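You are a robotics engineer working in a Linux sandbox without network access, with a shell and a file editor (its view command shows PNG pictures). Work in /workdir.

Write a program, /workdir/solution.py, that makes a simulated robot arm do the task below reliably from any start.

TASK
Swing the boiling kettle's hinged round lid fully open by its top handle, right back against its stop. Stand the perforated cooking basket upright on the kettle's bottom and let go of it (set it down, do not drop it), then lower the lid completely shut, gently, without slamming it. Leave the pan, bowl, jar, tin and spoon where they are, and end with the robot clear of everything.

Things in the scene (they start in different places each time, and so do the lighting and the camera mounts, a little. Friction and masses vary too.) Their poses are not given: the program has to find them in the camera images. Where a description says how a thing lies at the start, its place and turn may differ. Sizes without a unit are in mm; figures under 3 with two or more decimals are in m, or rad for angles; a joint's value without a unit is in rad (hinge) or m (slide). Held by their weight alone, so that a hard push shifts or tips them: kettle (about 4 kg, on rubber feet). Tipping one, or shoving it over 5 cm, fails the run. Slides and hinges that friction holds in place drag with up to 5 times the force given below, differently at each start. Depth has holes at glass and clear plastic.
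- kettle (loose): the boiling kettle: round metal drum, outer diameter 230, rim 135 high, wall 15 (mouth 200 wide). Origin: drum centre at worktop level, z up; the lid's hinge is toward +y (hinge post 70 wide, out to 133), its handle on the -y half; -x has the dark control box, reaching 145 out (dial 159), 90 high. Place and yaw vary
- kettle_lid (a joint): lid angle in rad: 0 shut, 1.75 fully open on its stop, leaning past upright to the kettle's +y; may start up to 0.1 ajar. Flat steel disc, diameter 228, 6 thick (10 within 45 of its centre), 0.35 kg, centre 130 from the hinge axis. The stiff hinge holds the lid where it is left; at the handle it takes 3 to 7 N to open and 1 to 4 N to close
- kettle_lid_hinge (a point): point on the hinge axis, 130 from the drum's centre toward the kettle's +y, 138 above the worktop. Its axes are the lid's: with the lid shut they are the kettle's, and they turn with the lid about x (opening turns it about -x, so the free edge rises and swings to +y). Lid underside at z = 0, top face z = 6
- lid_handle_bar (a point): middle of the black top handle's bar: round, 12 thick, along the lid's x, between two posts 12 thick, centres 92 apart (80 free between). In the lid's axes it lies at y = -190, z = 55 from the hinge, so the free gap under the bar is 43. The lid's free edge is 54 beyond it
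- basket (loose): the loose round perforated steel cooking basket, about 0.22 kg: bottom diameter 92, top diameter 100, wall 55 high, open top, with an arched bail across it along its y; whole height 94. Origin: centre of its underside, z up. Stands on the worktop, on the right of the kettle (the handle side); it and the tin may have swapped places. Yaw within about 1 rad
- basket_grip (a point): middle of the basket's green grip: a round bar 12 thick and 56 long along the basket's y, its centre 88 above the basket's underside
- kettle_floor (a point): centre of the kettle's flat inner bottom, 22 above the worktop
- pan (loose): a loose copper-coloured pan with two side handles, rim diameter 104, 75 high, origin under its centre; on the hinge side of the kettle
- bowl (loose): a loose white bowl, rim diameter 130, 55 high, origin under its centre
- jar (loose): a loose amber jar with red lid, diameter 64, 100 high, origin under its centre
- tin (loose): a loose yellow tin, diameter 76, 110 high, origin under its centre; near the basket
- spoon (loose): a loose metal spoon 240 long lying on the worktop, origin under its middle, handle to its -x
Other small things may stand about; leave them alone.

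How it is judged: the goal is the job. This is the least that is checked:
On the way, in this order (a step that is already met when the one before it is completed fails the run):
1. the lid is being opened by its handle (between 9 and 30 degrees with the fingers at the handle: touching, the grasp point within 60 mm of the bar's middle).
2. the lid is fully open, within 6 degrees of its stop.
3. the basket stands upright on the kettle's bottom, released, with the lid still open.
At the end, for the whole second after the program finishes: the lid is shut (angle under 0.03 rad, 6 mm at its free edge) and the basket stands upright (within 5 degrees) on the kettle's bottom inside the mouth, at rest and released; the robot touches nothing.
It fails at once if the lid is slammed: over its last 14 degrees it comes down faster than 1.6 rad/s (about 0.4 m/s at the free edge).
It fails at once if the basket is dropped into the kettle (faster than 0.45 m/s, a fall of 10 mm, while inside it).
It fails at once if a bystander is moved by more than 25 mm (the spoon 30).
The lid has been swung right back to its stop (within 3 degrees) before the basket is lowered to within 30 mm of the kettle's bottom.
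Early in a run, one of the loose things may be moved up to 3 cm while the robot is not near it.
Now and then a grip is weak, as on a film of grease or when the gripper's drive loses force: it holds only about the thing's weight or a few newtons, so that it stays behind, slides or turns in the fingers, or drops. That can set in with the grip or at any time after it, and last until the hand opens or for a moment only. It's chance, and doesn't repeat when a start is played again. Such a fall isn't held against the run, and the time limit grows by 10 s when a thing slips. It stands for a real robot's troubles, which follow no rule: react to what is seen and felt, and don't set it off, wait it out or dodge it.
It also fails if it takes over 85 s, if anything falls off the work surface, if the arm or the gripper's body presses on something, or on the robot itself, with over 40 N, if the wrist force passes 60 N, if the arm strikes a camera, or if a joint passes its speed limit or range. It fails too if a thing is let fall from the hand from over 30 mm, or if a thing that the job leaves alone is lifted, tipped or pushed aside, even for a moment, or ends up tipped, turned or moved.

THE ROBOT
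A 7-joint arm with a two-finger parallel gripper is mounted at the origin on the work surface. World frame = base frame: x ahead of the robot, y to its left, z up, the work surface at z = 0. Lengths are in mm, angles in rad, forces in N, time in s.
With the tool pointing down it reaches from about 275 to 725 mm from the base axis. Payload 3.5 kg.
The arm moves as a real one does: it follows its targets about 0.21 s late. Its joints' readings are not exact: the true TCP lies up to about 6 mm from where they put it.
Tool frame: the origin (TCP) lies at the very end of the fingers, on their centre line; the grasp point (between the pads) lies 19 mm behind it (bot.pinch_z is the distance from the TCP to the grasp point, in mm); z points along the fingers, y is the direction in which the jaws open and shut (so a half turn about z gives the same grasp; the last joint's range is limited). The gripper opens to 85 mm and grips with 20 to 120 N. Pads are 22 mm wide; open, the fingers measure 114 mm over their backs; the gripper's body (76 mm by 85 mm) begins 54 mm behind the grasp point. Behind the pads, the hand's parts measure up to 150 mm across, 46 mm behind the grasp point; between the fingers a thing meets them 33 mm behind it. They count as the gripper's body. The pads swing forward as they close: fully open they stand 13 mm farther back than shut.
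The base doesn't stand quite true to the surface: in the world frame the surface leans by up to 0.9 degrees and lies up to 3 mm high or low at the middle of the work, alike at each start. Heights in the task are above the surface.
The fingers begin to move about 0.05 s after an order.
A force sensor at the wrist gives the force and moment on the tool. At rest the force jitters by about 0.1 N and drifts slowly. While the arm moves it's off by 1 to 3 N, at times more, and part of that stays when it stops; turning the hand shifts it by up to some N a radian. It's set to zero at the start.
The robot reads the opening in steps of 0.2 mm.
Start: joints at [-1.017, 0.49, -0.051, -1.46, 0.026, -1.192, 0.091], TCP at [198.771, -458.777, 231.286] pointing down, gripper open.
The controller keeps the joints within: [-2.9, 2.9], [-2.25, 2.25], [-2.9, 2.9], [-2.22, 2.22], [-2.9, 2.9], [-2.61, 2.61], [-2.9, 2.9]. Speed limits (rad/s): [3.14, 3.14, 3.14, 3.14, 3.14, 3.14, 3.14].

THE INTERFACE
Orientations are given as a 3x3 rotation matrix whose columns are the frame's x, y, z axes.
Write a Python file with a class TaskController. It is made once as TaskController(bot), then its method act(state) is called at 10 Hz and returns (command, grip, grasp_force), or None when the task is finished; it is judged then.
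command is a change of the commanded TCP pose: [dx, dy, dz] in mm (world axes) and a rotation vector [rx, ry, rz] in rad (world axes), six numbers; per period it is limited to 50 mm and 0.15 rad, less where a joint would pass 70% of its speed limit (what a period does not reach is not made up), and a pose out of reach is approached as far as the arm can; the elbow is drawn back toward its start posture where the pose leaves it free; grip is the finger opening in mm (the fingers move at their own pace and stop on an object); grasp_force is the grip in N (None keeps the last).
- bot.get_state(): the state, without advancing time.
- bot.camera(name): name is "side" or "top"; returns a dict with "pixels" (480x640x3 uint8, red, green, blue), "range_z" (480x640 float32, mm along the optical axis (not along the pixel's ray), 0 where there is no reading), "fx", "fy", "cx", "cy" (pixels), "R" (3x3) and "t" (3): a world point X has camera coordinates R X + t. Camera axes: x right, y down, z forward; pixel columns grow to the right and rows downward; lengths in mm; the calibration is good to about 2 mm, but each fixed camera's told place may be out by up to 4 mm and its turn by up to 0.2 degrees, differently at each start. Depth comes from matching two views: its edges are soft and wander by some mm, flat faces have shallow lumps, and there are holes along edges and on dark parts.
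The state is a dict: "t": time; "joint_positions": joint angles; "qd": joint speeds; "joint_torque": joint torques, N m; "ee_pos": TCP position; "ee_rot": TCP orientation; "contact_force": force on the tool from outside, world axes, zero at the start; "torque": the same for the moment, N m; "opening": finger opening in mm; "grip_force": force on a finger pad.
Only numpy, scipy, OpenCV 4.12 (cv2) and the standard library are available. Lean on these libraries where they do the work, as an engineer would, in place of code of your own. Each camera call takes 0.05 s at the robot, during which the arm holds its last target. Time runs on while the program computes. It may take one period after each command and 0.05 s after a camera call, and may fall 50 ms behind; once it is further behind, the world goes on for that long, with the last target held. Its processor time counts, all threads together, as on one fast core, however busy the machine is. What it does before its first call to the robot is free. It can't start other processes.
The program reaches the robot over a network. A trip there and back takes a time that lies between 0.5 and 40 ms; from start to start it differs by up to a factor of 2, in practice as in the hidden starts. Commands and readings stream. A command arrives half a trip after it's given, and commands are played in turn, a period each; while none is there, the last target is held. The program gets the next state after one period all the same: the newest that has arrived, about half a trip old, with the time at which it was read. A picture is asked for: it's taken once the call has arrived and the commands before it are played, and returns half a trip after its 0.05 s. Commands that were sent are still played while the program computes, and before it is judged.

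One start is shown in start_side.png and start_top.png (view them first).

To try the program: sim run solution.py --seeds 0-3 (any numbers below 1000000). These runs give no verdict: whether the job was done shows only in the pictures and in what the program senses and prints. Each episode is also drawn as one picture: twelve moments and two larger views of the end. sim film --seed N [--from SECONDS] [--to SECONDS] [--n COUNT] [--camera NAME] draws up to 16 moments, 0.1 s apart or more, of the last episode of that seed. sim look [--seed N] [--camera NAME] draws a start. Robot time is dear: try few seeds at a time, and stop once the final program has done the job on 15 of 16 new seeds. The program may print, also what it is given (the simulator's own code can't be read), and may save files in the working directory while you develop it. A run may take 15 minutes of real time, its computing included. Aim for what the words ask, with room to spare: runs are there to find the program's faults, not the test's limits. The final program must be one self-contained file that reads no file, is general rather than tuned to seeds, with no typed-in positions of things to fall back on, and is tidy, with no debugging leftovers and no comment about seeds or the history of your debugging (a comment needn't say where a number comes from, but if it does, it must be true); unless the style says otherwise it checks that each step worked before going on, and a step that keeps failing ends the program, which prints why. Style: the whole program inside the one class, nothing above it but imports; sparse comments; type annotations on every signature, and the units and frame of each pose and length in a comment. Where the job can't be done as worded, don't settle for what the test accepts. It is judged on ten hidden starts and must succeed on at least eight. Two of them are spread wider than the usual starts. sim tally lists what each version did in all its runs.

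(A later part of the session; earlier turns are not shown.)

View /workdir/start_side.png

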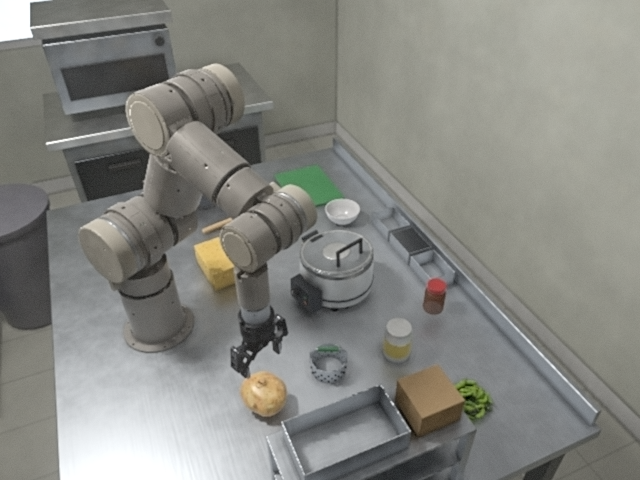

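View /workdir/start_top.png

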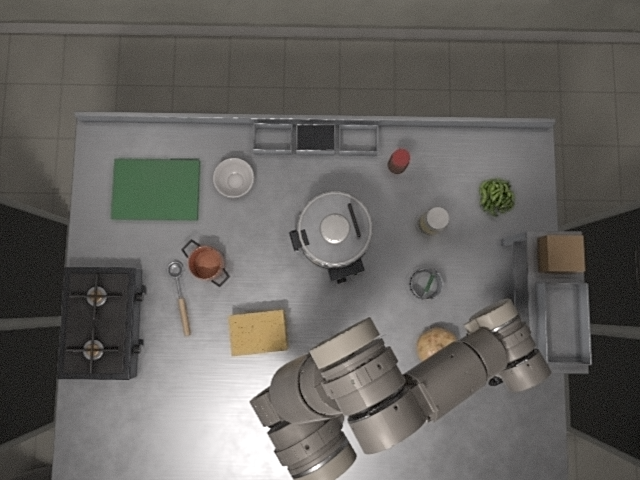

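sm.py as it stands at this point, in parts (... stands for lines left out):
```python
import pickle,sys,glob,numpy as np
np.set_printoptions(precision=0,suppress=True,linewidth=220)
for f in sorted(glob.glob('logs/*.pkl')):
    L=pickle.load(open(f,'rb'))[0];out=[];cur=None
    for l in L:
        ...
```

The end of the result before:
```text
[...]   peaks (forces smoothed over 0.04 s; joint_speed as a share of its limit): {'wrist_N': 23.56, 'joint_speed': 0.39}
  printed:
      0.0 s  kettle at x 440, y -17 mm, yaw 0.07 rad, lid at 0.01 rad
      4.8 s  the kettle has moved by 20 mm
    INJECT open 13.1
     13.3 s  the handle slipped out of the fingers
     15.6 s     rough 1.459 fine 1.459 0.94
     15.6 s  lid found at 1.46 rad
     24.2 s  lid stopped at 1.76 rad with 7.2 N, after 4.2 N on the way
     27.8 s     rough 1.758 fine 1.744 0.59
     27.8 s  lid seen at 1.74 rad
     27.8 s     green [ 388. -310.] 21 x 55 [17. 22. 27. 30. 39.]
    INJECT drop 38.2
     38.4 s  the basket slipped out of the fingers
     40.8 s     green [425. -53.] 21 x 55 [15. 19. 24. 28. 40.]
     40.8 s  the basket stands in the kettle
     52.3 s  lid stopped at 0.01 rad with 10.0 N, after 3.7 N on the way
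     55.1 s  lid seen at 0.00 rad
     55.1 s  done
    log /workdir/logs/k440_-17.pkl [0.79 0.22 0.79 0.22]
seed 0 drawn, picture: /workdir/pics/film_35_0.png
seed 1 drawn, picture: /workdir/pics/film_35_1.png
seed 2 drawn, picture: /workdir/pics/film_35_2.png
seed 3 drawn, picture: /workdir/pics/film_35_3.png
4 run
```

```bash
cd /workdir; python3 vv.py 12 k579_57 k515_6; cp v.png v1.png; python3 vv.py 30 k531_-71 k440_-17; python3 -c "
import cv2,numpy as np;cv2.imwrite('v.png',np.vstack([cv2.imread('v1.png'),cv2.imread('v.png')]))"; python3 sm.py
```

View /workdir/v.png

```text
k440_-17.pkl swing@10:17 recover_lid/leave_handle@13:22 take_handle/pinch@20:16 swing@21:19 swing/wait@24:9 take_handle/pinch@45:8 swing@47:12 swing/wait@52:21 | q [43. 38. 13. 85. 25. 69. 37.] q4min 1.22 q6min 0.79 sh [ 2.  5. -5.]
k515_6.pkl swing@9:14 swing/wait@14:9 | q [35. 47. 12. 82. 28. 67. 41.] q4min 0.67 q6min 0.63 sh [-1.  2.  3.]
k531_-71.pkl take_handle/pinch@8:10 swing@9:15 swing/wait@16:11 leave_handle/wait@16:12 swing@39:13 take_handle/pinch@49:8 swing@51:14 swing/wait@54:22 leave_handle/wait@54:12 | q [35. 50. 15. 79. 33. 68. 47.] q4min 0.62 q6min 0.60 sh [-0. -2. -0.]
k579_57.pkl travel@0:8 take_handle/pinch@8:15 swing@10:12 recover_lid/leave_handle@12:12 take_handle/pinch@26:15 swing@28:13 set_basket/wait@64:14 swing@74:16 swing/wait@80:23 leave_handle/wait@80:19 | q [45. 44. 23. 69. 28. 73. 28.] q4min 0.63 q6min 0.97 sh [ 5. -6.  4.]
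```

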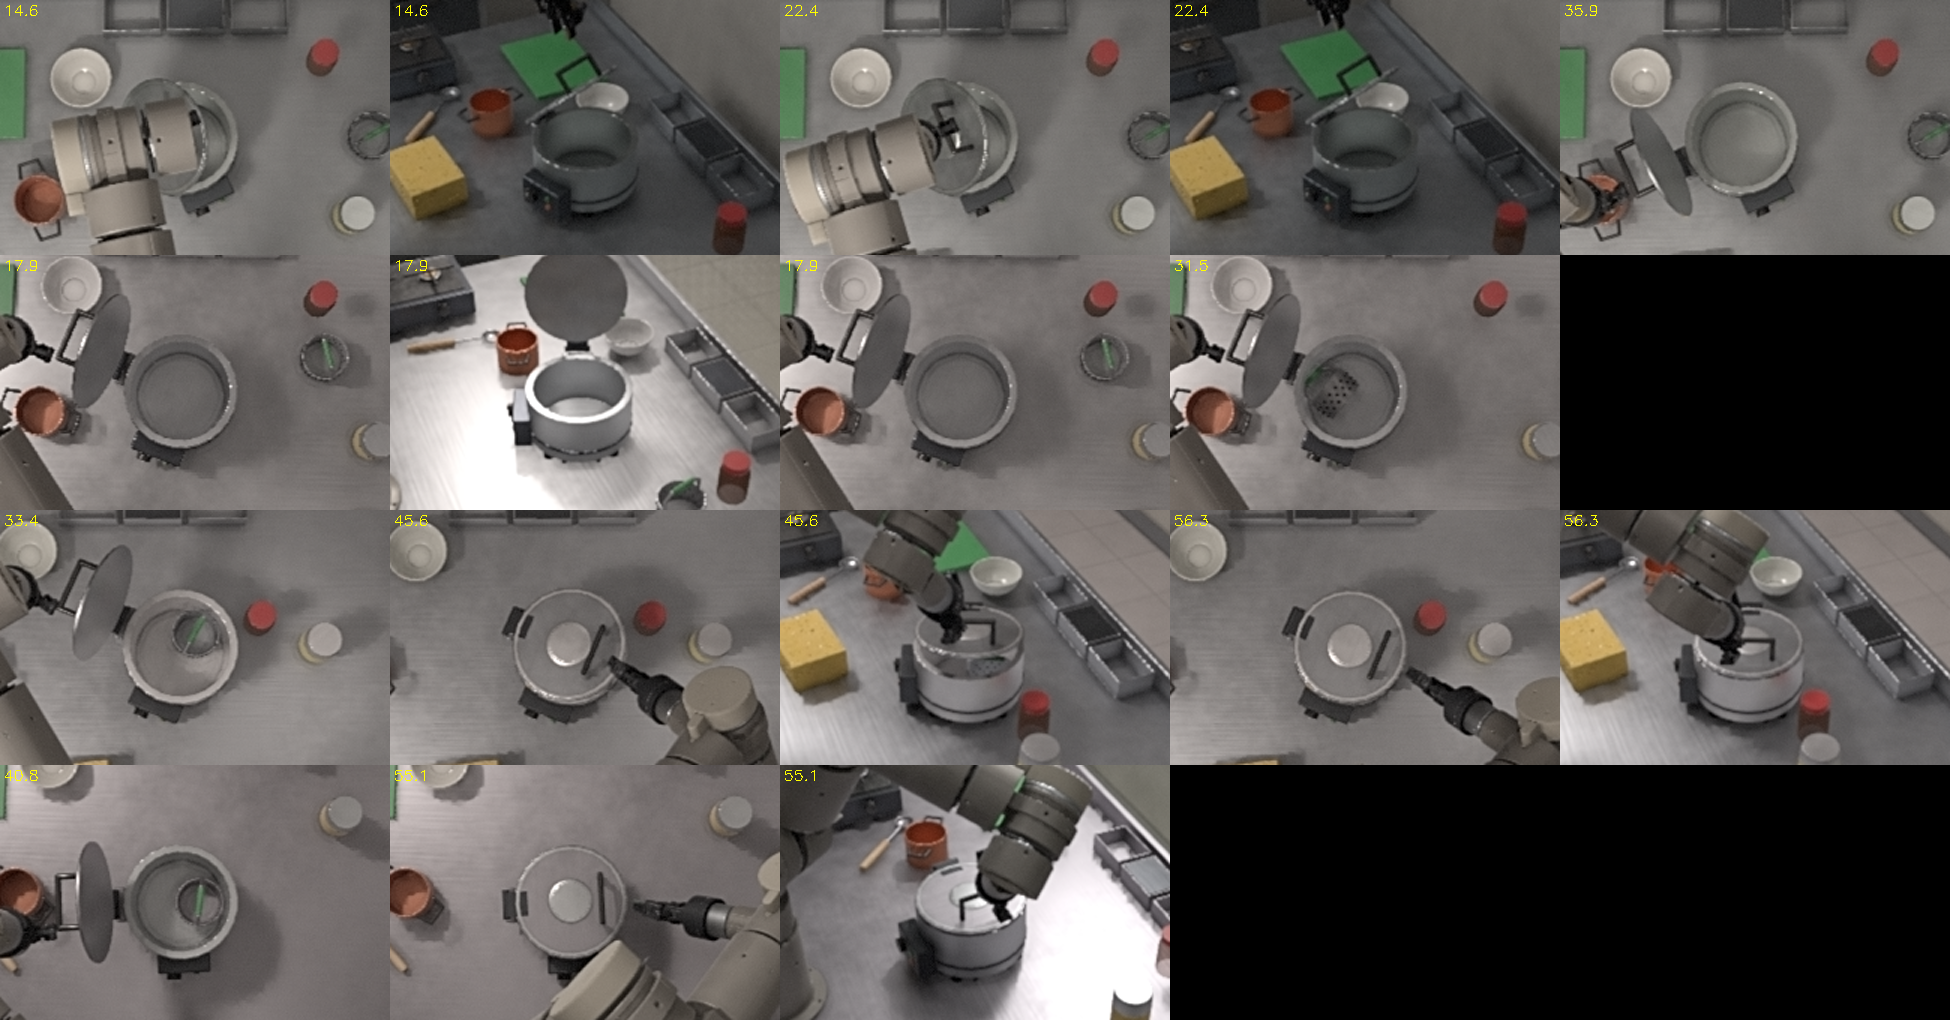

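```bash
cd /workdir; cat > solution.py <<'E'
import itertools
from typing import Any, Generator, Optional

import cv2
import numpy as np
from scipy import ndimage, optimize
from scipy.spatial.transform import Rotation, Slerp


class TaskController:
    """Opens the kettle's lid, stands the basket inside and shuts the lid again.

    Lengths are in mm, angles in rad and forces in N throughout. A pose is the grasp point
    (mm, world frame) with the tool's rotation matrix (world frame). Each step of the job is a
    generator of arm commands, one per period.
    """

    Steps = Generator[np.ndarray, None, Any]
    Pose = tuple[np.ndarray, np.ndarray]
    View = dict[str, Any]

    PERIOD = 0.1  # s
    TRIES = 4
    LID_SQUEEZE, BASKET_SQUEEZE = 70.0, 35.0  # N
    UP = np.array([0.0, 0.0, 1.0])  # world frame

    SHOULDER = np.array([0.0, 0.0, 345.0])  # mm, world frame
    UPPER_ARM, FOREARM, HAND = 417.0, 331.0, 342.0  # mm; the hand runs from wrist to grasp point
    FOLDED, REACH = 420.0, 705.0  # mm, comfortable range from shoulder to wrist

    HINGE = np.array([0.0, 130.0, 138.0])  # mm, kettle frame
    BAR = np.array([0.0, -190.0, 55.0])  # mm, lid frame
    STOP = 1.75  # rad
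    AJAR = 0.2  # rad, up to which the lid counts as lying flat
    FLOOR, RIM = 22.0, 135.0  # mm, z in the kettle frame
    GRIP_HEIGHT = 88.0  # mm, z in the basket frame

    def __init__(self, bot: Any) -> None:
        self.bot = bot
        self.state: dict[str, Any] = {}
        self.job = self._job()
        self.pos, self.rot = np.zeros(3), np.eye(3)  # commanded pose: mm, world frame
        self.jaws, self.squeeze = 36.0, self.LID_SQUEEZE  # mm, N
        self.table = np.zeros(3)  # worktop in the world frame: z (mm) = table . (x, y, 1)
        self.kettle = np.zeros(3)  # x, y (mm) and yaw, world frame
        self.angle = 0.0  # the lid's
        self.drag = 7.0  # N, what it takes at the handle to move the lid
        self.shift = np.zeros(3)  # mm, world frame: handle as felt minus handle as seen
        self.plan = np.zeros(4)  # hand's pitch and lean on the shut lid, then on the open lid
        self.idle: list[tuple[np.ndarray, np.ndarray]] = []  # (rotation, force) with a free hand
        self.drift = np.zeros(3)  # N, tool frame: the force sensor's offset that turns with it
        self.zero = np.zeros(3)  # N, world frame: the rest of its offset

    def act(self, state: dict[str, Any]) -> Optional[tuple[np.ndarray, float, float]]:
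        self.state = state
        try:
            command = next(self.job, None)
        except RuntimeError as error:
            self._say(f"giving up: {error}")
            return None
        return None if command is None else (command, self.jaws, self.squeeze)

    # The job

    def _job(self) -> Steps:
        self.pos, self.rot = self._grasp_point(), self.state["ee_rot"].copy()
        top, side = self._look("top"), self._look("side")
        self.table = (top["table"] + side["table"]) / 2
        self._find_kettle(top)
        yield from self._open_lid()
        yield from self._load_basket()
        yield from self._shut_lid()
        self._say("done")

    def _open_lid(self) -> Steps:
        rise = 70.0 * self.UP  # mm, world frame
        hover = self._handle_pose(self.angle, back=110.0)
        # Turning first and tilting afterwards shows the force sensor's offset about two axes.
        turned = self._upright((self.pos + 2.0 * hover[0]) / 3.0 + rise, self._hinge_axis())
        yield from self._travel((self.pos + rise, self.rot), turned, hover)
        self._follow_kettle()
        for _ in range(self.TRIES):
            if (yield from self._move_lid(self.STOP, self._vantage)):
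                return
        raise RuntimeError("the lid would not open to its stop")

    def _load_basket(self) -> Steps:
        landed = False
        for attempt in range(self.TRIES + 1):
            found = self._find_basket(self._look("top"))
            if found is None and landed:
                self._say("the basket is out of sight, but was felt to land on the bottom")
                return
            if found is None:
                raise RuntimeError("the basket's grip is not to be seen")
            if self._in_kettle(found[0]):
                self._say("the basket is seen standing in the kettle")
                return
            if attempt < self.TRIES:
                landed = (yield from self._pick_basket(*found)) and (yield from self._set_basket())
                yield from self._return_to_vantage()
        raise RuntimeError("the basket could not be stood in the kettle")

    def _shut_lid(self) -> Steps:
        for _ in range(self.TRIES):
            if (yield from self._move_lid(0.0, self._clear_of_lid)):
                return
        raise RuntimeError("the lid would not shut")

    def _say(self, text: str) -> None:
        print(f"{self.state['t']:5.1f} s  {text}")

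    # The lid

    def _move_lid(self, goal: float, rest: Callable[[], Pose]) -> Steps:
        """One try at swinging the lid to `goal`; True if it is then seen there from `rest`."""
        swung = (yield from self._take_handle()) and (yield from self._swing(goal))
        self.jaws = max(self.jaws, 30.0)  # mm
        yield from self._wait(0.3)
        yield from self._travel(self._drawn_back(55.0), speed=150.0)
        yield from self._travel(rest() if swung else self._drawn_back(45.0))
        seen, tolerance = self._lid_angle(self._look("top"), self._look("side"))
        self._say(f"lid seen at {seen:.2f} rad")
        if swung and (self.STOP - seen if goal > 0.0 else seen) < tolerance:
            return True
        self.angle, self.shift = float(np.clip(seen, 0.0, self.STOP)), np.zeros(3)
        return False

    def _take_handle(self) -> Steps:
        """Straddles the bar and closes on it, following the kettle if it is moved meanwhile."""
        self.squeeze = self.LID_SQUEEZE
        for _ in range(self.TRIES):
            pitch = self._attitude(self.plan, self.angle)[0]
            self.jaws = float(np.interp(pitch, (0.6, 1.15), (48.0, 30.0)))  # mm, clear of the lid
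            yield from self._travel(self._handle_pose(self.angle, back=42.0), speed=200.0)
            if self._follow_kettle():
                continue
            yield from self._tare()
            blocked = yield from self._probe(self._handle_pose(self.angle)[0], 22.0, 4.0)
            if self._follow_kettle():
                yield from self._travel(self._drawn_back(45.0), speed=150.0)
            elif blocked:
                self._say("the fingers met something short of the handle")
                return False
            else:
                return (yield from self._pinch(hinged=True))
        return False

    def _swing(self, goal: float) -> Steps:
        """Carries the handle round the hinge until the lid is felt to stop near `goal`."""
        sign = 1.0 if goal > 0.0 else -1.0
        speed, drags, weak = 0.0, [], 0  # rad/s, N, periods
        while self._holding():
            hinge, lid = self._lid_frame(self.angle)
            axis = lid[:, 0]
            radial = self._grasp_point() - self.shift - hinge
            radial = self._unit(radial - axis * (radial @ axis))
            reached = self.angle - np.arcsin(np.cross(self._unit(lid @ self.BAR), radial) @ axis)
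            left = sign * (goal - reached)
            force = self._force()
            drags.append(sign * force @ np.cross(axis, radial))
            if len(drags) > 16:
                self.drag = float(np.median(drags[-16:-3]))
            # At the open stop a few more newtons already rock the kettle.
            stopped = (min(drags[-2:]) - 1.8 if goal > 0.0 else drags[-1] - 4.5) > self.drag
            felt = stopped and len(drags) > 4 and left < 0.1
            if felt or drags[-1] > 30.0 or left < -0.09:
                self._say(f"swing ended at {reached:.2f} rad with {drags[-1]:.1f} N, "
                          f"after {self.drag:.1f} N on the way")
                self.angle = reached - 0.004 * sign if felt else min(reached, self.STOP + 0.04)
                yield self._command(*self._handle_pose(self.angle))
                yield from self._wait(0.3)
                return felt or (goal > 0.0 and left < 0.0)
            weak = 0 if self._firm() else weak + 1
            if weak > 2:
                self._say("the grip on the handle has gone weak")
                speed, drags, weak = 0.0, [], 0
                yield from self._wait(0.2)
                if not (yield from self._pinch(hinged=True)):
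                    return False
                continue
            self.shift += radial * self._give(force @ radial) + axis * self._give(force @ axis)
            speed = min(speed + 0.06, 0.5, max(0.05, 1.6 * (sign * (goal - self.angle) - 0.015)))
            self.angle += sign * speed * self.PERIOD
            yield self._command(*self._handle_pose(self.angle))
        self._say("the handle slipped out of the fingers")
        return False

    def _plan_attitudes(self) -> None:
        """Picks the hand's pitch (toward the lid's free edge) and lean (along the bar, toward
        the base) at both ends of the swing, so that the arm is neither stretched nor folded."""
        leans = np.arange(-10.0, 51.0, 7.5)
        plans = np.radians(list(itertools.product(range(25, 51, 5), leans, range(40, 66, 5), leans)))
        shut, opened = plans[:, :2], plans[:, 2:]
        cost = (((shut - (0.7, 0.2)) ** 2).sum(1) + ((opened - (0.85, 0.2)) ** 2).sum(1)
                + ((opened - shut) ** 2).sum(1) + 1.2 * (plans[:, 1::2].max(1) > 0.8))
        # Checked along the swing (share of it) and on the way in and out (mm along the fingers).
        for share, back in ((0, 90), (0, 0), (0.25, 0), (0.5, 0), (0.75, 0), (1, 0), (1, 50)):
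            pitch, lean = self._attitude(plans, share * self.STOP).T
            hinge, lid = self._lid_frame(share * self.STOP)
            behind = np.c_[-np.sin(lean), -np.cos(lean) * np.sin(pitch),
                           np.cos(lean) * np.cos(pitch)] @ lid.T
            arm = hinge + lid @ self.BAR + (self.HAND + back) * behind - self.SHOULDER
            span = np.linalg.norm(arm, axis=1)
            cosine = (span ** 2 + self.FOREARM ** 2 - self.UPPER_ARM ** 2) / (2 * span * self.FOREARM)
            slope = np.arcsin(arm[:, 2] / span) - np.arccos(np.clip(cosine, -1.0, 1.0))
            bearing = np.arctan2(arm[:, 1], arm[:, 0])
            forearm = np.c_[np.cos(slope) * np.cos(bearing), np.cos(slope) * np.sin(bearing),
                            np.sin(slope)]
            wrist_bend = np.arccos(np.clip(-(forearm * behind).sum(1), -1.0, 1.0))
            cost += ((span - np.clip(span, self.FOLDED, self.REACH)) / 30.0) ** 2
            cost += ((wrist_bend - np.clip(wrist_bend, 0.7, 2.25)) / 0.2) ** 2
        self.plan = plans[cost.argmin()]

    def _attitude(self, plan: np.ndarray, angle: float) -> np.ndarray:
        """Hand's (pitch, lean) on the lid. Near the stop the hand turns a little faster than the
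        lid, so that the pads' friction does not work against the swing."""
        shut, opened = plan[..., :2], plan[..., 2:]
        lead = np.interp(angle, (0.0, 1.1, self.STOP + 0.1), (0.0, 0.07, -0.01))
        return shut + (opened - shut) * np.clip(angle / 1.1, 0.0, 1.0) + (lead, 0.0)

    def _handle_pose(self, angle: float, back: float = 0.0) -> Pose:
        """Pose (mm, world frame) on the bar at this lid angle, drawn `back` mm along the fingers."""
        pitch, lean = self._attitude(self.plan, angle)
        hinge, lid = self._lid_frame(angle)
        rot = lid @ self._turn("yx", (-lean, pitch)) @ np.diag([1.0, -1.0, -1.0])
        clear_of_post = np.array([10.0 * self.plan[1::2].max(), 0.0, 0.0])  # mm, lid frame
        return hinge + lid @ (self.BAR + clear_of_post) + self.shift - back * rot[:, 2], rot

    def _clear_of_lid(self) -> Pose:
        """Pose (mm, world frame) well back from the shut lid's handle."""
        return self._handle_pose(0.0, back=120.0)

    def _kettle_point(self, local: ArrayLike) -> np.ndarray:
        """World position (mm) of a point given in the kettle frame (mm)."""
        x, y, yaw = self.kettle
        return np.array([x, y, self.table @ (x, y, 1.0)]) + self._turn("z", yaw) @ local

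    def _lid_frame(self, angle: float) -> Pose:
        """Hinge point (mm) and the lid's axes, world frame."""
        return self._kettle_point(self.HINGE), self._turn("xz", (-angle, self.kettle[2]))

    def _hinge_axis(self) -> np.ndarray:
        return self._lid_frame(0.0)[1][:, 0]

    # The basket

    def _pick_basket(self, grip: np.ndarray, along: np.ndarray) -> Steps:
        """Grips the bar at `grip` (mm, world frame), which runs in the direction `along`."""
        room = np.linalg.norm(grip[:2] - self.kettle[:2])  # mm from the kettle's centre
        self.jaws = float(np.interp(room, (165.0, 190.0), (28.0, 48.0)))  # mm
        self.squeeze = self.BASKET_SQUEEZE
        lifted = np.r_[grip[:2], self._carry_point()[2]]  # mm, world frame
        lean = max(self._lean_to_reach(lifted), self._lean_to_reach(self._carry_point()))
        rot = self._hand_down(grip, lean, along)
        yield from self._travel(self._over_lid(20.0), self._upright(lifted + 30.0 * self.UP, along),
                                (grip - 40.0 * rot[:, 2], rot))
        yield from self._tare()
        if (yield from self._probe(grip + 2.0 * rot[:, 2], 22.0, 3.0)):
            self._say("the fingers met something short of the basket's grip")
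            return False
        return (yield from self._pinch(hinged=False))

    def _set_basket(self) -> Steps:
        """Carries the basket into the kettle and lets go of it; True if it was felt to land."""
        over = self._carry_point()  # mm, world frame, as are `lifted` and `seat`
        lifted = np.r_[self.pos[:2], over[2] + 15.0]
        seat = self._kettle_point((0.0, 0.0, self.FLOOR + self.GRIP_HEIGHT))
        turn = np.arctan2(over[1], over[0]) - np.arctan2(self.pos[1], self.pos[0])
        rot = self._turn("z", turn) @ self.rot
        yield from self._travel((lifted, self.rot), (over, rot), speed=220.0, carrying=True)
        yield from self._travel((seat + 25.0 * self.UP, rot), speed=150.0, carrying=True)
        yield from self._tare(free=False)
        landed = ((yield from self._probe(seat + 3.0 * self.UP, 14.0, 3.5, carrying=True))
                  or (yield from self._probe(seat - 22.0 * self.UP, 7.0, 3.5, carrying=True)))
        if not self._holding():
            self._say("the basket slipped out of the fingers")
            return False
        if not landed:
            raise RuntimeError("the basket did not meet the kettle's bottom")
        height = self._grasp_point()[2] - seat[2]  # mm above the expected landing
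        self._say(f"basket set down {height:+.0f} mm from the expected height")
        yield from self._wait(0.2)
        for opening in (13.0, 15.0, 18.0, 24.0, 36.0, 36.0):  # mm
            self.jaws = opening
            yield from self._wait(self.PERIOD)
        return bool(height < 20.0)

    def _return_to_vantage(self) -> Steps:
        self.jaws = max(self.jaws, 28.0)  # mm
        risen = np.r_[self.pos[:2], max(self.pos[2], 230.0)]  # mm, world frame
        yield from self._travel((risen, self.rot), self._over_lid(20.0), self._vantage())

    def _carry_point(self) -> np.ndarray:
        """Grasp point (mm, world frame) with the basket hanging just over the kettle's mouth."""
        return self._kettle_point((0.0, 0.0, self.RIM + self.GRIP_HEIGHT + 32.0))

    def _in_kettle(self, point: np.ndarray) -> bool:
        """Whether a basket's grip at `point` (mm, world frame) is well within the mouth."""
        return bool(np.linalg.norm(point[:2] - self.kettle[:2]) < 70.0)

    # Poses with the hand pointing down

    def _vantage(self) -> Pose:
        """Pose (mm, world frame) behind the open lid that hides neither kettle nor basket."""
        return self._over_lid(265.0)

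    def _over_lid(self, y: float) -> Pose:
        """Pose (mm, world frame) higher than the open lid, at `y` (mm, kettle frame)."""
        return self._upright(self._kettle_point((-60.0, y, 430.0)), self._hinge_axis())

    def _upright(self, point: np.ndarray, along: np.ndarray) -> Pose:
        """Pose at `point` (mm, world frame), as upright as the arm's reach allows."""
        return point, self._hand_down(point, self._lean_to_reach(point), along)

    def _lean_to_reach(self, point: np.ndarray) -> float:
        """Least lean toward the base that brings `point` (mm, world frame) within reach."""
        leans = np.arange(0.0, 0.9, 0.02)
        span = np.hypot(np.hypot(*point[:2]) - self.HAND * np.sin(leans),
                        point[2] + self.HAND * np.cos(leans) - self.SHOULDER[2])
        return float(leans[np.maximum(span, self.REACH).argmin()])

    def _hand_down(self, point: np.ndarray, lean: float, along: np.ndarray) -> np.ndarray:
        """Tool rotation at `point` (mm, world frame), the jaws square to the direction `along`."""
        outward = self._unit(np.r_[point[:2], 0.0])
        z = np.sin(lean) * outward - np.cos(lean) * self.UP
        y = self._unit(np.cross(z, along if along @ outward > 0.0 else -along))
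        return np.column_stack([np.cross(y, z), y, z])

    # Motion and touch

    def _command(self, pos: np.ndarray, rot: np.ndarray) -> np.ndarray:
        """The TCP's step (mm and rad, world axes) from the commanded pose to this one."""
        step = pos - self.pos + self.bot.pinch_z * (rot[:, 2] - self.rot[:, 2])
        turn = Rotation.from_matrix(rot @ self.rot.T).as_rotvec()
        self.pos, self.rot = pos.copy(), rot.copy()
        return np.r_[step, turn]

    def _drawn_back(self, distance: float) -> Pose:
        """The commanded pose (mm, world frame) drawn `distance` mm back along the fingers."""
        return self.pos - distance * self.rot[:, 2], self.rot

    def _wait(self, seconds: float) -> Steps:
        for _ in range(round(seconds / self.PERIOD)):
            yield np.zeros(6)

    def _travel(self, *poses: Pose, speed: float = 300.0, carrying: bool = False) -> Steps:
        """Moves through the poses (mm, world frame) at `speed` (mm/s), rounding the corners, and
        comes to rest. Breaks off if what it is `carrying` is lost."""
        points = np.array([self.pos] + [pos for pos, _ in poses])
        turns = Rotation.from_matrix([self.rot] + [rot for _, rot in poses])
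        seconds = np.maximum(np.linalg.norm(np.diff(points, axis=0), axis=1) / speed,
                             (turns[1:] * turns[:-1].inv()).magnitude())  # turning at 1 rad/s
        knots = np.r_[0.0, np.cumsum(np.maximum(seconds, 0.01))]
        times = np.clip(np.arange(-2, np.ceil(knots[-1] / self.PERIOD) + 4) * self.PERIOD,
                        0.0, knots[-1])
        path = np.column_stack([np.interp(times, knots, axis) for axis in points.T] + [times])
        smooth = np.lib.stride_tricks.sliding_window_view(path, 4, axis=0).mean(2)
        rots = Slerp(knots, turns)(np.minimum(smooth[:, 3], knots[-1])).as_matrix()
        for pos, rot in zip(smooth[:, :3], rots):
            if carrying and not self._holding():
                return
            if np.linalg.norm(self._force()) > 35.0:
                raise RuntimeError("the hand ran into something")
            if not carrying:
                self.idle.append((self.state["ee_rot"], self.state["contact_force"]))
            yield self._command(pos, rot)
        yield from self._settle()

    def _settle(self) -> Steps:
        """Waits for the arm to stop, and takes up its real pose if it is off its command."""
        for step in range(12):
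            before = self.state["ee_pos"]
            yield np.zeros(6)
            if step >= 2 and np.linalg.norm(self.state["ee_pos"] - before) < 1.0:  # mm
                break
        if np.linalg.norm(self._grasp_point() - self.pos) > 3.5:  # mm
            self.pos, self.rot = self._grasp_point(), self.state["ee_rot"].copy()

    def _probe(self, target: np.ndarray, speed: float, limit: float,
               carrying: bool = False) -> Steps:
        """Moves straight to `target` (mm, world frame) at `speed` (mm/s); True if a force of
        `limit` stopped it on the way. Breaks off if what it is `carrying` is lost."""
        start, heading = self.pos, self._unit(target - self.pos)
        count = int(np.linalg.norm(target - start) / (speed * self.PERIOD)) + 1
        catch_up = 0 if carrying else 2  # periods
        for step in range(1, count + catch_up + 1):
            if carrying and not self._holding():
                break
            if -self._force() @ heading > limit:
                lead = max((self.pos - self._grasp_point()) @ heading, 0.0)
                yield self._command(self.pos - heading * lead, self.rot)
                return True
            yield self._command(start + (target - start) * min(step / count, 1.0), self.rot)
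        return False

    def _pinch(self, hinged: bool) -> Steps:
        """Closes slowly on a bar, again if the grip feels weak; gives way to a `hinged` one."""
        for _ in range(self.TRIES):
            if self.jaws < 24.0:  # mm
                self.jaws = 24.0
                yield from self._wait(0.3)
            for opening in np.r_[np.arange(self.jaws, 6.0, -3.0), np.zeros(4)]:  # mm
                self.jaws = float(opening)
                give = self.rot[:, 1] * self._give(self._force() @ self.rot[:, 1]) * hinged
                self.shift += give
                yield self._command(self.pos + give, self.rot)
            if not self._holding():
                self._say("the fingers did not close on the bar")
                return False
            if self._firm():
                return True
            self._say("the grip feels weak")
        return False

    def _tare(self, free: bool = True) -> Steps:
        """Zeroes the force here; with a free hand, also refits how its offset turns with it."""
        if free:
            model = np.vstack([np.c_[rot, np.eye(3)] for rot, _ in self.idle] + [0.3 * np.eye(6)])
            forces = np.concatenate([force for _, force in self.idle] + [np.zeros(6)])
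            self.drift = np.linalg.lstsq(model, forces, rcond=None)[0][:3]
        readings = []
        for _ in range(2):
            yield np.zeros(6)
            readings.append(self.state["contact_force"] - self.state["ee_rot"] @ self.drift)
        self.zero = np.mean(readings, axis=0)

    def _force(self) -> np.ndarray:
        """Outside force on the hand (N, world frame)."""
        return self.state["contact_force"] - self.state["ee_rot"] @ self.drift - self.zero

    def _give(self, force: float) -> float:
        """How far (mm) the hand yields to a force in one period."""
        return float(np.clip(0.04 * (force - np.clip(force, -1.5, 1.5)), -1.2, 1.2))

    def _grasp_point(self) -> np.ndarray:
        """Measured grasp point (mm, world frame)."""
        return self.state["ee_pos"] - self.bot.pinch_z * self.state["ee_rot"][:, 2]

    def _holding(self) -> bool:
        return bool(1.5 < self.state["opening"] < 22.0)  # mm

    def _firm(self) -> bool:
        return bool(self.state["grip_force"] > 0.4 * self.squeeze)

    # Vision

    def _look(self, camera: str, count: int = 3) -> View:
        """Averaged pictures, with each pixel's ray, its x and y (mm, world frame) and its height
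        (mm) above the worktop as this camera sees it."""
        frames = [self.bot.camera(camera) for _ in range(count)]
        view = dict(frames[0])
        depths = np.stack([frame["range_z"] for frame in frames])
        valid = (depths > 0).sum(0)
        depth = np.where(valid > 0, depths.sum(0) / np.maximum(valid, 1), np.nan)
        rows, cols = np.indices(depth.shape)
        rays = np.dstack([(cols - view["cx"]) / view["fx"], (rows - view["cy"]) / view["fy"],
                          np.ones(depth.shape)]) @ view["R"]
        eye = -view["t"] @ view["R"]
        points = eye + rays * depth[..., None]
        flat = points[::4, ::4].reshape(-1, 3)
        x, y, z = flat.T
        flat = flat[(x > 200) & (x < 780) & (abs(y) < 480) & (abs(z) < 25)]  # mm, world frame
        terms, near = np.c_[flat[:, :2], np.ones(len(flat))], np.ones(len(flat), bool)
        for tolerance in (12.0, 8.0, 7.0):  # mm
            table = np.linalg.lstsq(terms[near], flat[near, 2], rcond=None)[0]
            near = abs(terms @ table - flat[:, 2]) < tolerance
        height = points[..., 2] - points[..., :2] @ table[:2] - table[2]
        rgb = np.mean([frame["pixels"] for frame in frames], axis=0, dtype=np.float32)
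        view.update(eye=eye, rays=rays, xy=points[..., :2], height=height, table=table, rgb=rgb)
        return view

    def _sample(self, view: View, image: np.ndarray, points: np.ndarray) -> np.ndarray:
        """Image values at points given as world x, y and height above the worktop (mm)."""
        worktop = points[..., :2] @ view["table"][:2] + view["table"][2]
        world = points + self.UP * worktop[..., None]
        x, y, z = np.moveaxis(world @ view["R"].T + view["t"], -1, 0)
        return ndimage.map_coordinates(
            image, [y / z * view["fy"] + view["cy"], x / z * view["fx"] + view["cx"]], order=1)

    def _at_height(self, view: View, rays: np.ndarray, height: float) -> np.ndarray:
        """World x, y (mm) at which the rays pass `height` (mm) above the worktop."""
        normal = np.r_[-view["table"][:2], 1.0]
        depth = (height + view["table"][2] - view["eye"] @ normal) / (rays @ normal)
        return view["eye"][:2] + rays[..., :2] * depth[..., None]

    def _dark_lines(self, view: View, ceiling: float) -> np.ndarray:
        """Contrast of thin dark lines, but for those on things over `ceiling` (mm) high."""
        brightness = np.log(view["rgb"].mean(2) + 8.0)
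        lines = cv2.morphologyEx(brightness, cv2.MORPH_BLACKHAT, np.ones((9, 9), np.uint8))
        arm = cv2.dilate((view["height"] > ceiling).astype(np.uint8), np.ones((7, 7), np.uint8))
        return cv2.GaussianBlur(lines * (arm == 0), (0, 0), 1.0)

    def _bar_points(self, kettle: np.ndarray, angle: float) -> np.ndarray:
        """Points along the handle's bar: world x, y and height above the worktop (mm)."""
        bar = self.BAR + np.outer(np.linspace(-48.0, 48.0, 17), (1.0, 0.0, 0.0))  # mm, lid frame
        local = self.HINGE + bar @ self._turn("x", -angle).T
        return local @ self._turn("z", kettle[2]).T + np.r_[kettle[:2], 0.0]

    def _find_kettle(self, top: View) -> None:
        """Finds the nearly shut kettle by its wide top, then fits its dark handle."""
        level = (abs(top["height"] - 160.0) < 40.0).astype(np.uint8)  # mm above the worktop
        level &= (top["xy"][..., 0] > 200.0) & (abs(top["xy"][..., 1]) < 450.0)  # mm, world frame
        level = cv2.morphologyEx(level, cv2.MORPH_CLOSE, np.ones((5, 5), np.uint8))
        radius = cv2.distanceTransform(level, cv2.DIST_L2, 5)
        pixel = np.unravel_index(radius.argmax(), radius.shape)
        if radius[pixel] * (top["eye"][2] - self.RIM) / top["fx"] < 70.0:  # mm
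            raise RuntimeError("the kettle is not to be seen")
        self.kettle = np.r_[self._at_height(top, top["rays"][pixel], self.RIM + 12.0), 0.0]
        self.angle = 0.05
        self.kettle = self._fit_handle(top, 20, 1.3)[0]
        self.angle = float(np.clip(self._commonest(self._lid_points(top)), 0.0, self.AJAR))
        self.kettle, contrast, _ = self._fit_handle(top, 12, 0.1)
        if contrast < 0.2:
            raise RuntimeError("the lid's handle is not to be seen")
        self._plan_attitudes()
        self._say(f"kettle at x {self.kettle[0]:.0f}, y {self.kettle[1]:.0f} mm, "
                  f"yaw {self.kettle[2]:.2f} rad, lid at {self.angle:.2f} rad")

    def _follow_kettle(self) -> bool:
        """Takes up the kettle's new place if its flat-lying lid has clearly moved."""
        if self.angle > self.AJAR:
            return False
        kettle, contrast, before = self._fit_handle(self._look("top", 1), 36, 0.15)
        if contrast < max(0.25, 1.25 * before):
            return False
        self._say(f"the kettle has moved by {np.linalg.norm((kettle - self.kettle)[:2]):.0f} mm")
        self.kettle = kettle
        self._plan_attitudes()
        return True

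    def _fit_handle(self, top: View, span: int, turn: float) -> tuple[np.ndarray, float, float]:
        """The kettle pose (mm, world frame), within `span` mm and `turn` rad of the present one,
        that lays the bar on the darkest line; that line's contrast; and the present pose's."""
        lines = self._dark_lines(top, 290.0)

        def misfit(kettle: np.ndarray) -> float:
            return -float(self._sample(top, lines, self._bar_points(kettle, self.angle)).mean())

        turns = np.outer(np.arange(-turn, turn + 0.01, 0.05), (0.0, 0.0, 1.0))
        steps = range(-span, span + 1, 4)  # mm, world frame
        moves = np.array(list(itertools.product(steps, steps, [0.0])))
        bars = np.array([self._bar_points(self.kettle + change, self.angle) for change in turns])
        scores = self._sample(top, lines, bars[:, None] + moves[:, None]).mean(2)
        best_turn, best_move = np.unravel_index(scores.argmax(), scores.shape)
        start = self.kettle + turns[best_turn] + moves[best_move]
        simplex = start + np.r_[np.zeros((1, 3)), np.diag([3.0, 3.0, 0.04])]
        fit = optimize.minimize(misfit, start, method="Nelder-Mead",
                                options={"initial_simplex": simplex, "xatol": 0.05, "maxfev": 150})
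        return fit.x, -fit.fun, -misfit(self.kettle)

    def _lid_points(self, view: View) -> np.ndarray:
        """The lid angle implied by each depth point in the space that the lid sweeps."""
        axes = self._turn("z", self.kettle[2])
        points = np.dstack([view["xy"] - self.kettle[:2], view["height"]]).reshape(-1, 3)
        points = points[np.hypot(points[:, 0], points[:, 1]) < 220.0]
        x, y, z = (points @ axes - self.HINGE).T  # mm from the hinge, kettle axes
        reach = np.hypot(y, z)
        on_disc = (np.hypot(x, reach - self.HINGE[1]) < 98.0) & (reach > 90.0)
        angles = np.arctan2(z, -y)[on_disc]
        eye = (view["eye"] - self._kettle_point(self.HINGE)) @ axes
        thickness = 6.0 * (angles < np.arctan2(eye[2], -eye[1]))  # mm, if the top face is seen
        return angles - thickness / reach[on_disc]

    def _commonest(self, angles: np.ndarray) -> float:
        counts, edges = np.histogram(angles, np.arange(-0.15, self.STOP + 0.2, 0.02))
        peak = edges[ndimage.gaussian_filter1d(counts.astype(float), 2.0).argmax()]
        near = angles[abs(angles - peak) < 0.1]
        if len(near) < 60:
            raise RuntimeError("the lid is not to be seen")
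        return float(np.median(near))

    def _lid_angle(self, top: View, side: View) -> tuple[float, float]:
        """The lid's angle and how far off it may be. Depth gives it roughly; the top camera
        sharpens it, by the face of a low lid or by the handle of a raised one."""
        from_top = self._lid_points(top)
        rough = self._commonest(np.r_[from_top, self._lid_points(side)])
        if rough < 0.4:
            face = from_top[abs(from_top - rough) < 0.1]
            return (float(np.median(face)), 0.06) if len(face) > 300 else (rough, 0.12)
        angles = rough + np.arange(-0.14, 0.141, 0.007)
        bars = np.array([self._bar_points(self.kettle, angle) for angle in angles])
        scores = self._sample(top, self._dark_lines(top, 400.0), bars)
        best = np.median(scores, axis=1).argmax()
        return (float(angles[best]), 0.04) if np.median(scores[best]) > 0.2 else (rough, 0.12)

    def _green_bars(self, view: View) -> list[np.ndarray]:
        """Pixel masks of the small green things, the most strongly green first."""
        rgb = cv2.GaussianBlur(view["rgb"], (0, 0), 0.7)
        rgb = rgb / rgb[abs(view["height"]) < 8.0][::20].mean(0)  # the worktop counts as grey
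        red, green, blue = np.moveaxis(rgb, -1, 0)
        chroma = np.minimum(green - (red + blue) / 2, 1.3 * (green - red)) / (rgb.mean(2) + 0.08)
        _, labels, stats, _ = cv2.connectedComponentsWithStats((chroma > 0.06).astype(np.uint8))
        area = stats[:, cv2.CC_STAT_AREA]
        masks = [labels == label for label in np.flatnonzero((area > 25) & (area < 395))]
        masks = [mask & (chroma > 0.4 * chroma[mask].max()) for mask in masks]
        strengths = [-chroma[mask].sum() for mask in masks]
        return [masks[i] for i in np.argsort(strengths) if masks[i].sum() > 10]

    def _find_basket(self, top: View) -> Optional[tuple[np.ndarray, np.ndarray]]:
        """Middle (mm) and direction of the basket's grip, world frame. The basket stands if the
        green bar has a low wall all round it."""
        around = np.exp(1j * np.linspace(0.0, 2.0 * np.pi, 48, endpoint=False))
        ring = np.outer((40.0, 44.0, 48.0, 52.0), around)  # mm, basket frame
        fallen = False
        for mask in self._green_bars(top):
            inside = self._in_kettle(self._at_height(top, top["rays"][mask], self.RIM).mean(0))
            base = self.FLOOR if inside else 0.0  # mm above the worktop
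            xy = self._at_height(top, top["rays"][mask], base + self.GRIP_HEIGHT)
            spread, axes = np.linalg.eigh(np.cov(xy.T))
            width, length = np.sqrt(12.0 * np.abs(spread))  # mm
            middle = xy.mean(0)  # mm, world frame
            if not (length < 75.0 and width < 32.0 and 250.0 < np.hypot(*middle) < 850.0):
                continue
            rim = np.dstack([middle[0] + ring.real, middle[1] + ring.imag,
                             np.full(ring.shape, base + 50.0)])
            wall = self._sample(top, np.nan_to_num(top["height"]), rim).max(0) - base  # mm high
            if length > 38.0 and np.mean((wall > 8.0) & (wall < 75.0)) > 0.6:
                z = base + self.GRIP_HEIGHT + self.table @ np.r_[middle, 1.0]
                return np.r_[middle, z], np.r_[axes[:, 1], 0.0]
            near_kettle = np.linalg.norm(middle - self.kettle[:2]) < 300.0  # mm
            fallen = fallen or (near_kettle and wall.max() > 60.0)
        if fallen:
            raise RuntimeError("the basket has fallen over")
        return None

    @staticmethod
    def _turn(axes: str, angles: ArrayLike) -> np.ndarray:
        return Rotation.from_euler(axes, angles).as_matrix()

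    @staticmethod
    def _unit(vector: np.ndarray) -> np.ndarray:
        return vector / np.linalg.norm(vector)
E
sed -i 's/^from typing import Any, Generator, Optional/from typing import Any, Callable, Generator, Optional/; s/^from scipy import ndimage, optimize/from numpy.typing import ArrayLike\nfrom scipy import ndimage, optimize/' solution.py
python3 plantest.py
cat > offline.py <<'E'
import pickle,glob,numpy as np,itertools
from solution import TaskController as T
class B:
    def __init__(s,d):s.it={c:itertools.cycle(d[c]) for c in('top','side')}
    def camera(s,c):return next(s.it[c])
for f in sorted(glob.glob('data/cap*')):
    c=T(B(pickle.load(open(f,'rb'))));c.state={'t':0};top=c._look('top');c._find_kettle(top);b=c._find_basket(top);print('     ',b and b[0].round(),c._follow_kettle(),np.round(c._lid_angle(top,c._look('side')),2))
for f in sorted(glob.glob('logs/*.pkl')):
    V=[pickle.load(open(g,'rb')) for g in sorted(glob.glob(f[:-4]+'.v*'))]
    for a,b in zip(V,V[1:]):
        if b[1]=='side' and a[0]>1:
            for v in(a[2],b[2]):
                for k in('rgb','xy','height'):v[k]=v[k].astype(np.float32)
            c.kettle=a[3];print(f,round(a[0],1),np.round(c._lid_angle(a[2],b[2]),3))
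E
python3 offline.py
```

```text
420 -190 -0.55 [50. 12. 55. 12.] [504. 468. 461. 514. 594. 673. 705.] [ 194. -422.  408.] 0.008
420 -190 0 [45. 12. 45. 12.] [656. 604. 526. 473. 463. 488. 516.] [ 348. -486.  429.] 0.006
420 -190 0.55 [ 30.  12.  65. -10.] [706. 651. 616. 568. 477. 405. 440.] [ 477. -421.  482.] 0.007
420 90 -0.55 [ 25. -10.  60.  42.] [461. 418. 403. 449. 581. 702. 728.] [ 371. -117.  498.] 0.007
420 90 0 [50. 12. 55. 12.] [456. 420. 424. 496. 590. 679. 712.] [ 348. -226.  408.] 0.007
420 90 0.55 [45. 12. 45. 12.] [609. 557. 489. 457. 469. 509. 540.] [ 514. -200.  429.] 0.007
540 -190 -0.55 [50. 20. 65. 28.] [498. 488. 477. 518. 602. 690. 709.] [ 284. -392.  400.] 0.007
540 -190 0 [40. 12. 45. 12.] [709. 668. 606. 566. 559. 580. 602.] [ 468. -465.  449.] 0.007
540 -190 0.55 [25. 28. 45. -2.] [714. 677. 629. 574. 482. 419. 440.] [ 508. -430.  468.] 0.007
540 90 -0.55 [ 30. -10.  65.  50.] [549. 518. 468. 492. 617. 737. 753.] [ 479. -140.  485.] 0.007
540 90 0 [45. 20. 50. 28.] [492. 477. 468. 519. 603. 685. 707.] [ 428. -197.  420.] 0.007
540 90 0.55 [40. 12. 45. 12.] [700. 657. 589. 542. 528. 546. 568.] [ 622. -182.  449.] 0.007
660 -190 -0.55 [35.  5. 65. 42.] [674. 656. 589. 559. 633. 722. 727.] [ 507. -396.  472.] 0.007
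660 -190 0 [45. 28. 45. 20.] [709. 690. 646. 624. 621. 639. 651.] [ 507. -465.  408.] 0.007
660 -190 0.55 [25. 42. 45. 12.] [737. 719. 674. 615. 510. 428. 430.] [ 556. -449.  422.] 0.006
660 90 -0.55 [30. -2. 65. 50.] [605. 590. 556. 584. 706. 824. 835.] [ 560. -119.  489.] 0.007
660 90 0 [50. 12. 60. 35.] [654. 637. 578. 567. 628. 703. 712.] [ 592. -226.  408.] 0.006
660 90 0.55 [35. 28. 40. 20.] [706. 686. 629. 586. 560. 563. 572.] [ 652. -190.  441.] 0.008
  0.0 s  kettle at x 440, y -17 mm, yaw 0.07 rad, lid at 0.01 rad
      [ 389. -310.   88.] False [0.01 0.06]
  0.0 s  kettle at x 632, y -177 mm, yaw 0.24 rad, lid at 0.07 rad
      [ 537. -412.   88.] False [0.07 0.06]
  0.0 s  kettle at x 498, y 26 mm, yaw -0.43 rad, lid at 0.02 rad
      [ 497. -269.   88.] False [0.02 0.06]
  0.0 s  kettle at x 629, y -14 mm, yaw -0.31 rad, lid at 0.05 rad
      [ 506. -434.   88.] False [0.05 0.06]
  0.0 s  kettle at x 599, y 61 mm, yaw -0.22 rad, lid at 0.01 rad
      [ 622. -284.   88.] False [0.01 0.06]
  0.0 s  kettle at x 632, y -153 mm, yaw 0.34 rad, lid at 0.07 rad
      [ 499. -435.   88.] False [0.07 0.06]
  0.0 s  kettle at x 531, y -71 mm, yaw -0.43 rad, lid at 0.08 rad
      [ 451. -264.   88.] False [0.09 0.06]
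  0.0 s  kettle at x 515, y 6 mm, yaw -0.37 rad, lid at 0.06 rad
      [ 596. -325.   88.] False [0.06 0.06]
  0.0 s  kettle at x 579, y 57 mm, yaw 0.41 rad, lid at 0.02 rad
      [ 582. -368.   88.] False [0.03 0.06]
  0.0 s  kettle at x 504, y 50 mm, yaw -0.26 rad, lid at 0.02 rad
      [ 335. -309.   88.] False [0.02 0.06]
  0.0 s  kettle at x 507, y 6 mm, yaw -0.11 rad, lid at 0.09 rad
      [ 517. -288.   88.] False [0.09 0.06]
  0.0 s  kettle at x 580, y -45 mm, yaw -0.18 rad, lid at 0.01 rad
      [ 512. -391.   88.] False [0.01 0.06]
  0.0 s  kettle at x 638, y 18 mm, yaw 0.27 rad, lid at 0.10 rad
      [ 625. -285.   88.] False [0.1  0.06]
  0.0 s  kettle at x 443, y 36 mm, yaw -0.28 rad, lid at 0.05 rad
      [ 452. -377.   88.] False [0.05 0.06]
logs/k440_-17.pkl 15.6 [1.459 0.04 ]
logs/k440_-17.pkl 27.8 [1.737 0.04 ]
logs/k440_-17.pkl 55.1 [0.004 0.06 ]
logs/k515_6.pkl 17.9 [1.742 0.04 ]
logs/k531_-71.pkl 19.6 [1.76 0.04]
logs/k531_-71.pkl 45.6 [0.204 0.06 ]
logs/k531_-71.pkl 56.3 [0.01 0.06]
logs/k579_57.pkl 14.6 [0.756 0.12 ]
logs/k579_57.pkl 22.4 [0.728 0.04 ]
logs/k579_57.pkl 35.9 [1.741 0.04 ]
logs/k579_57.pkl 82.7 [-0.004  0.06 ]
```

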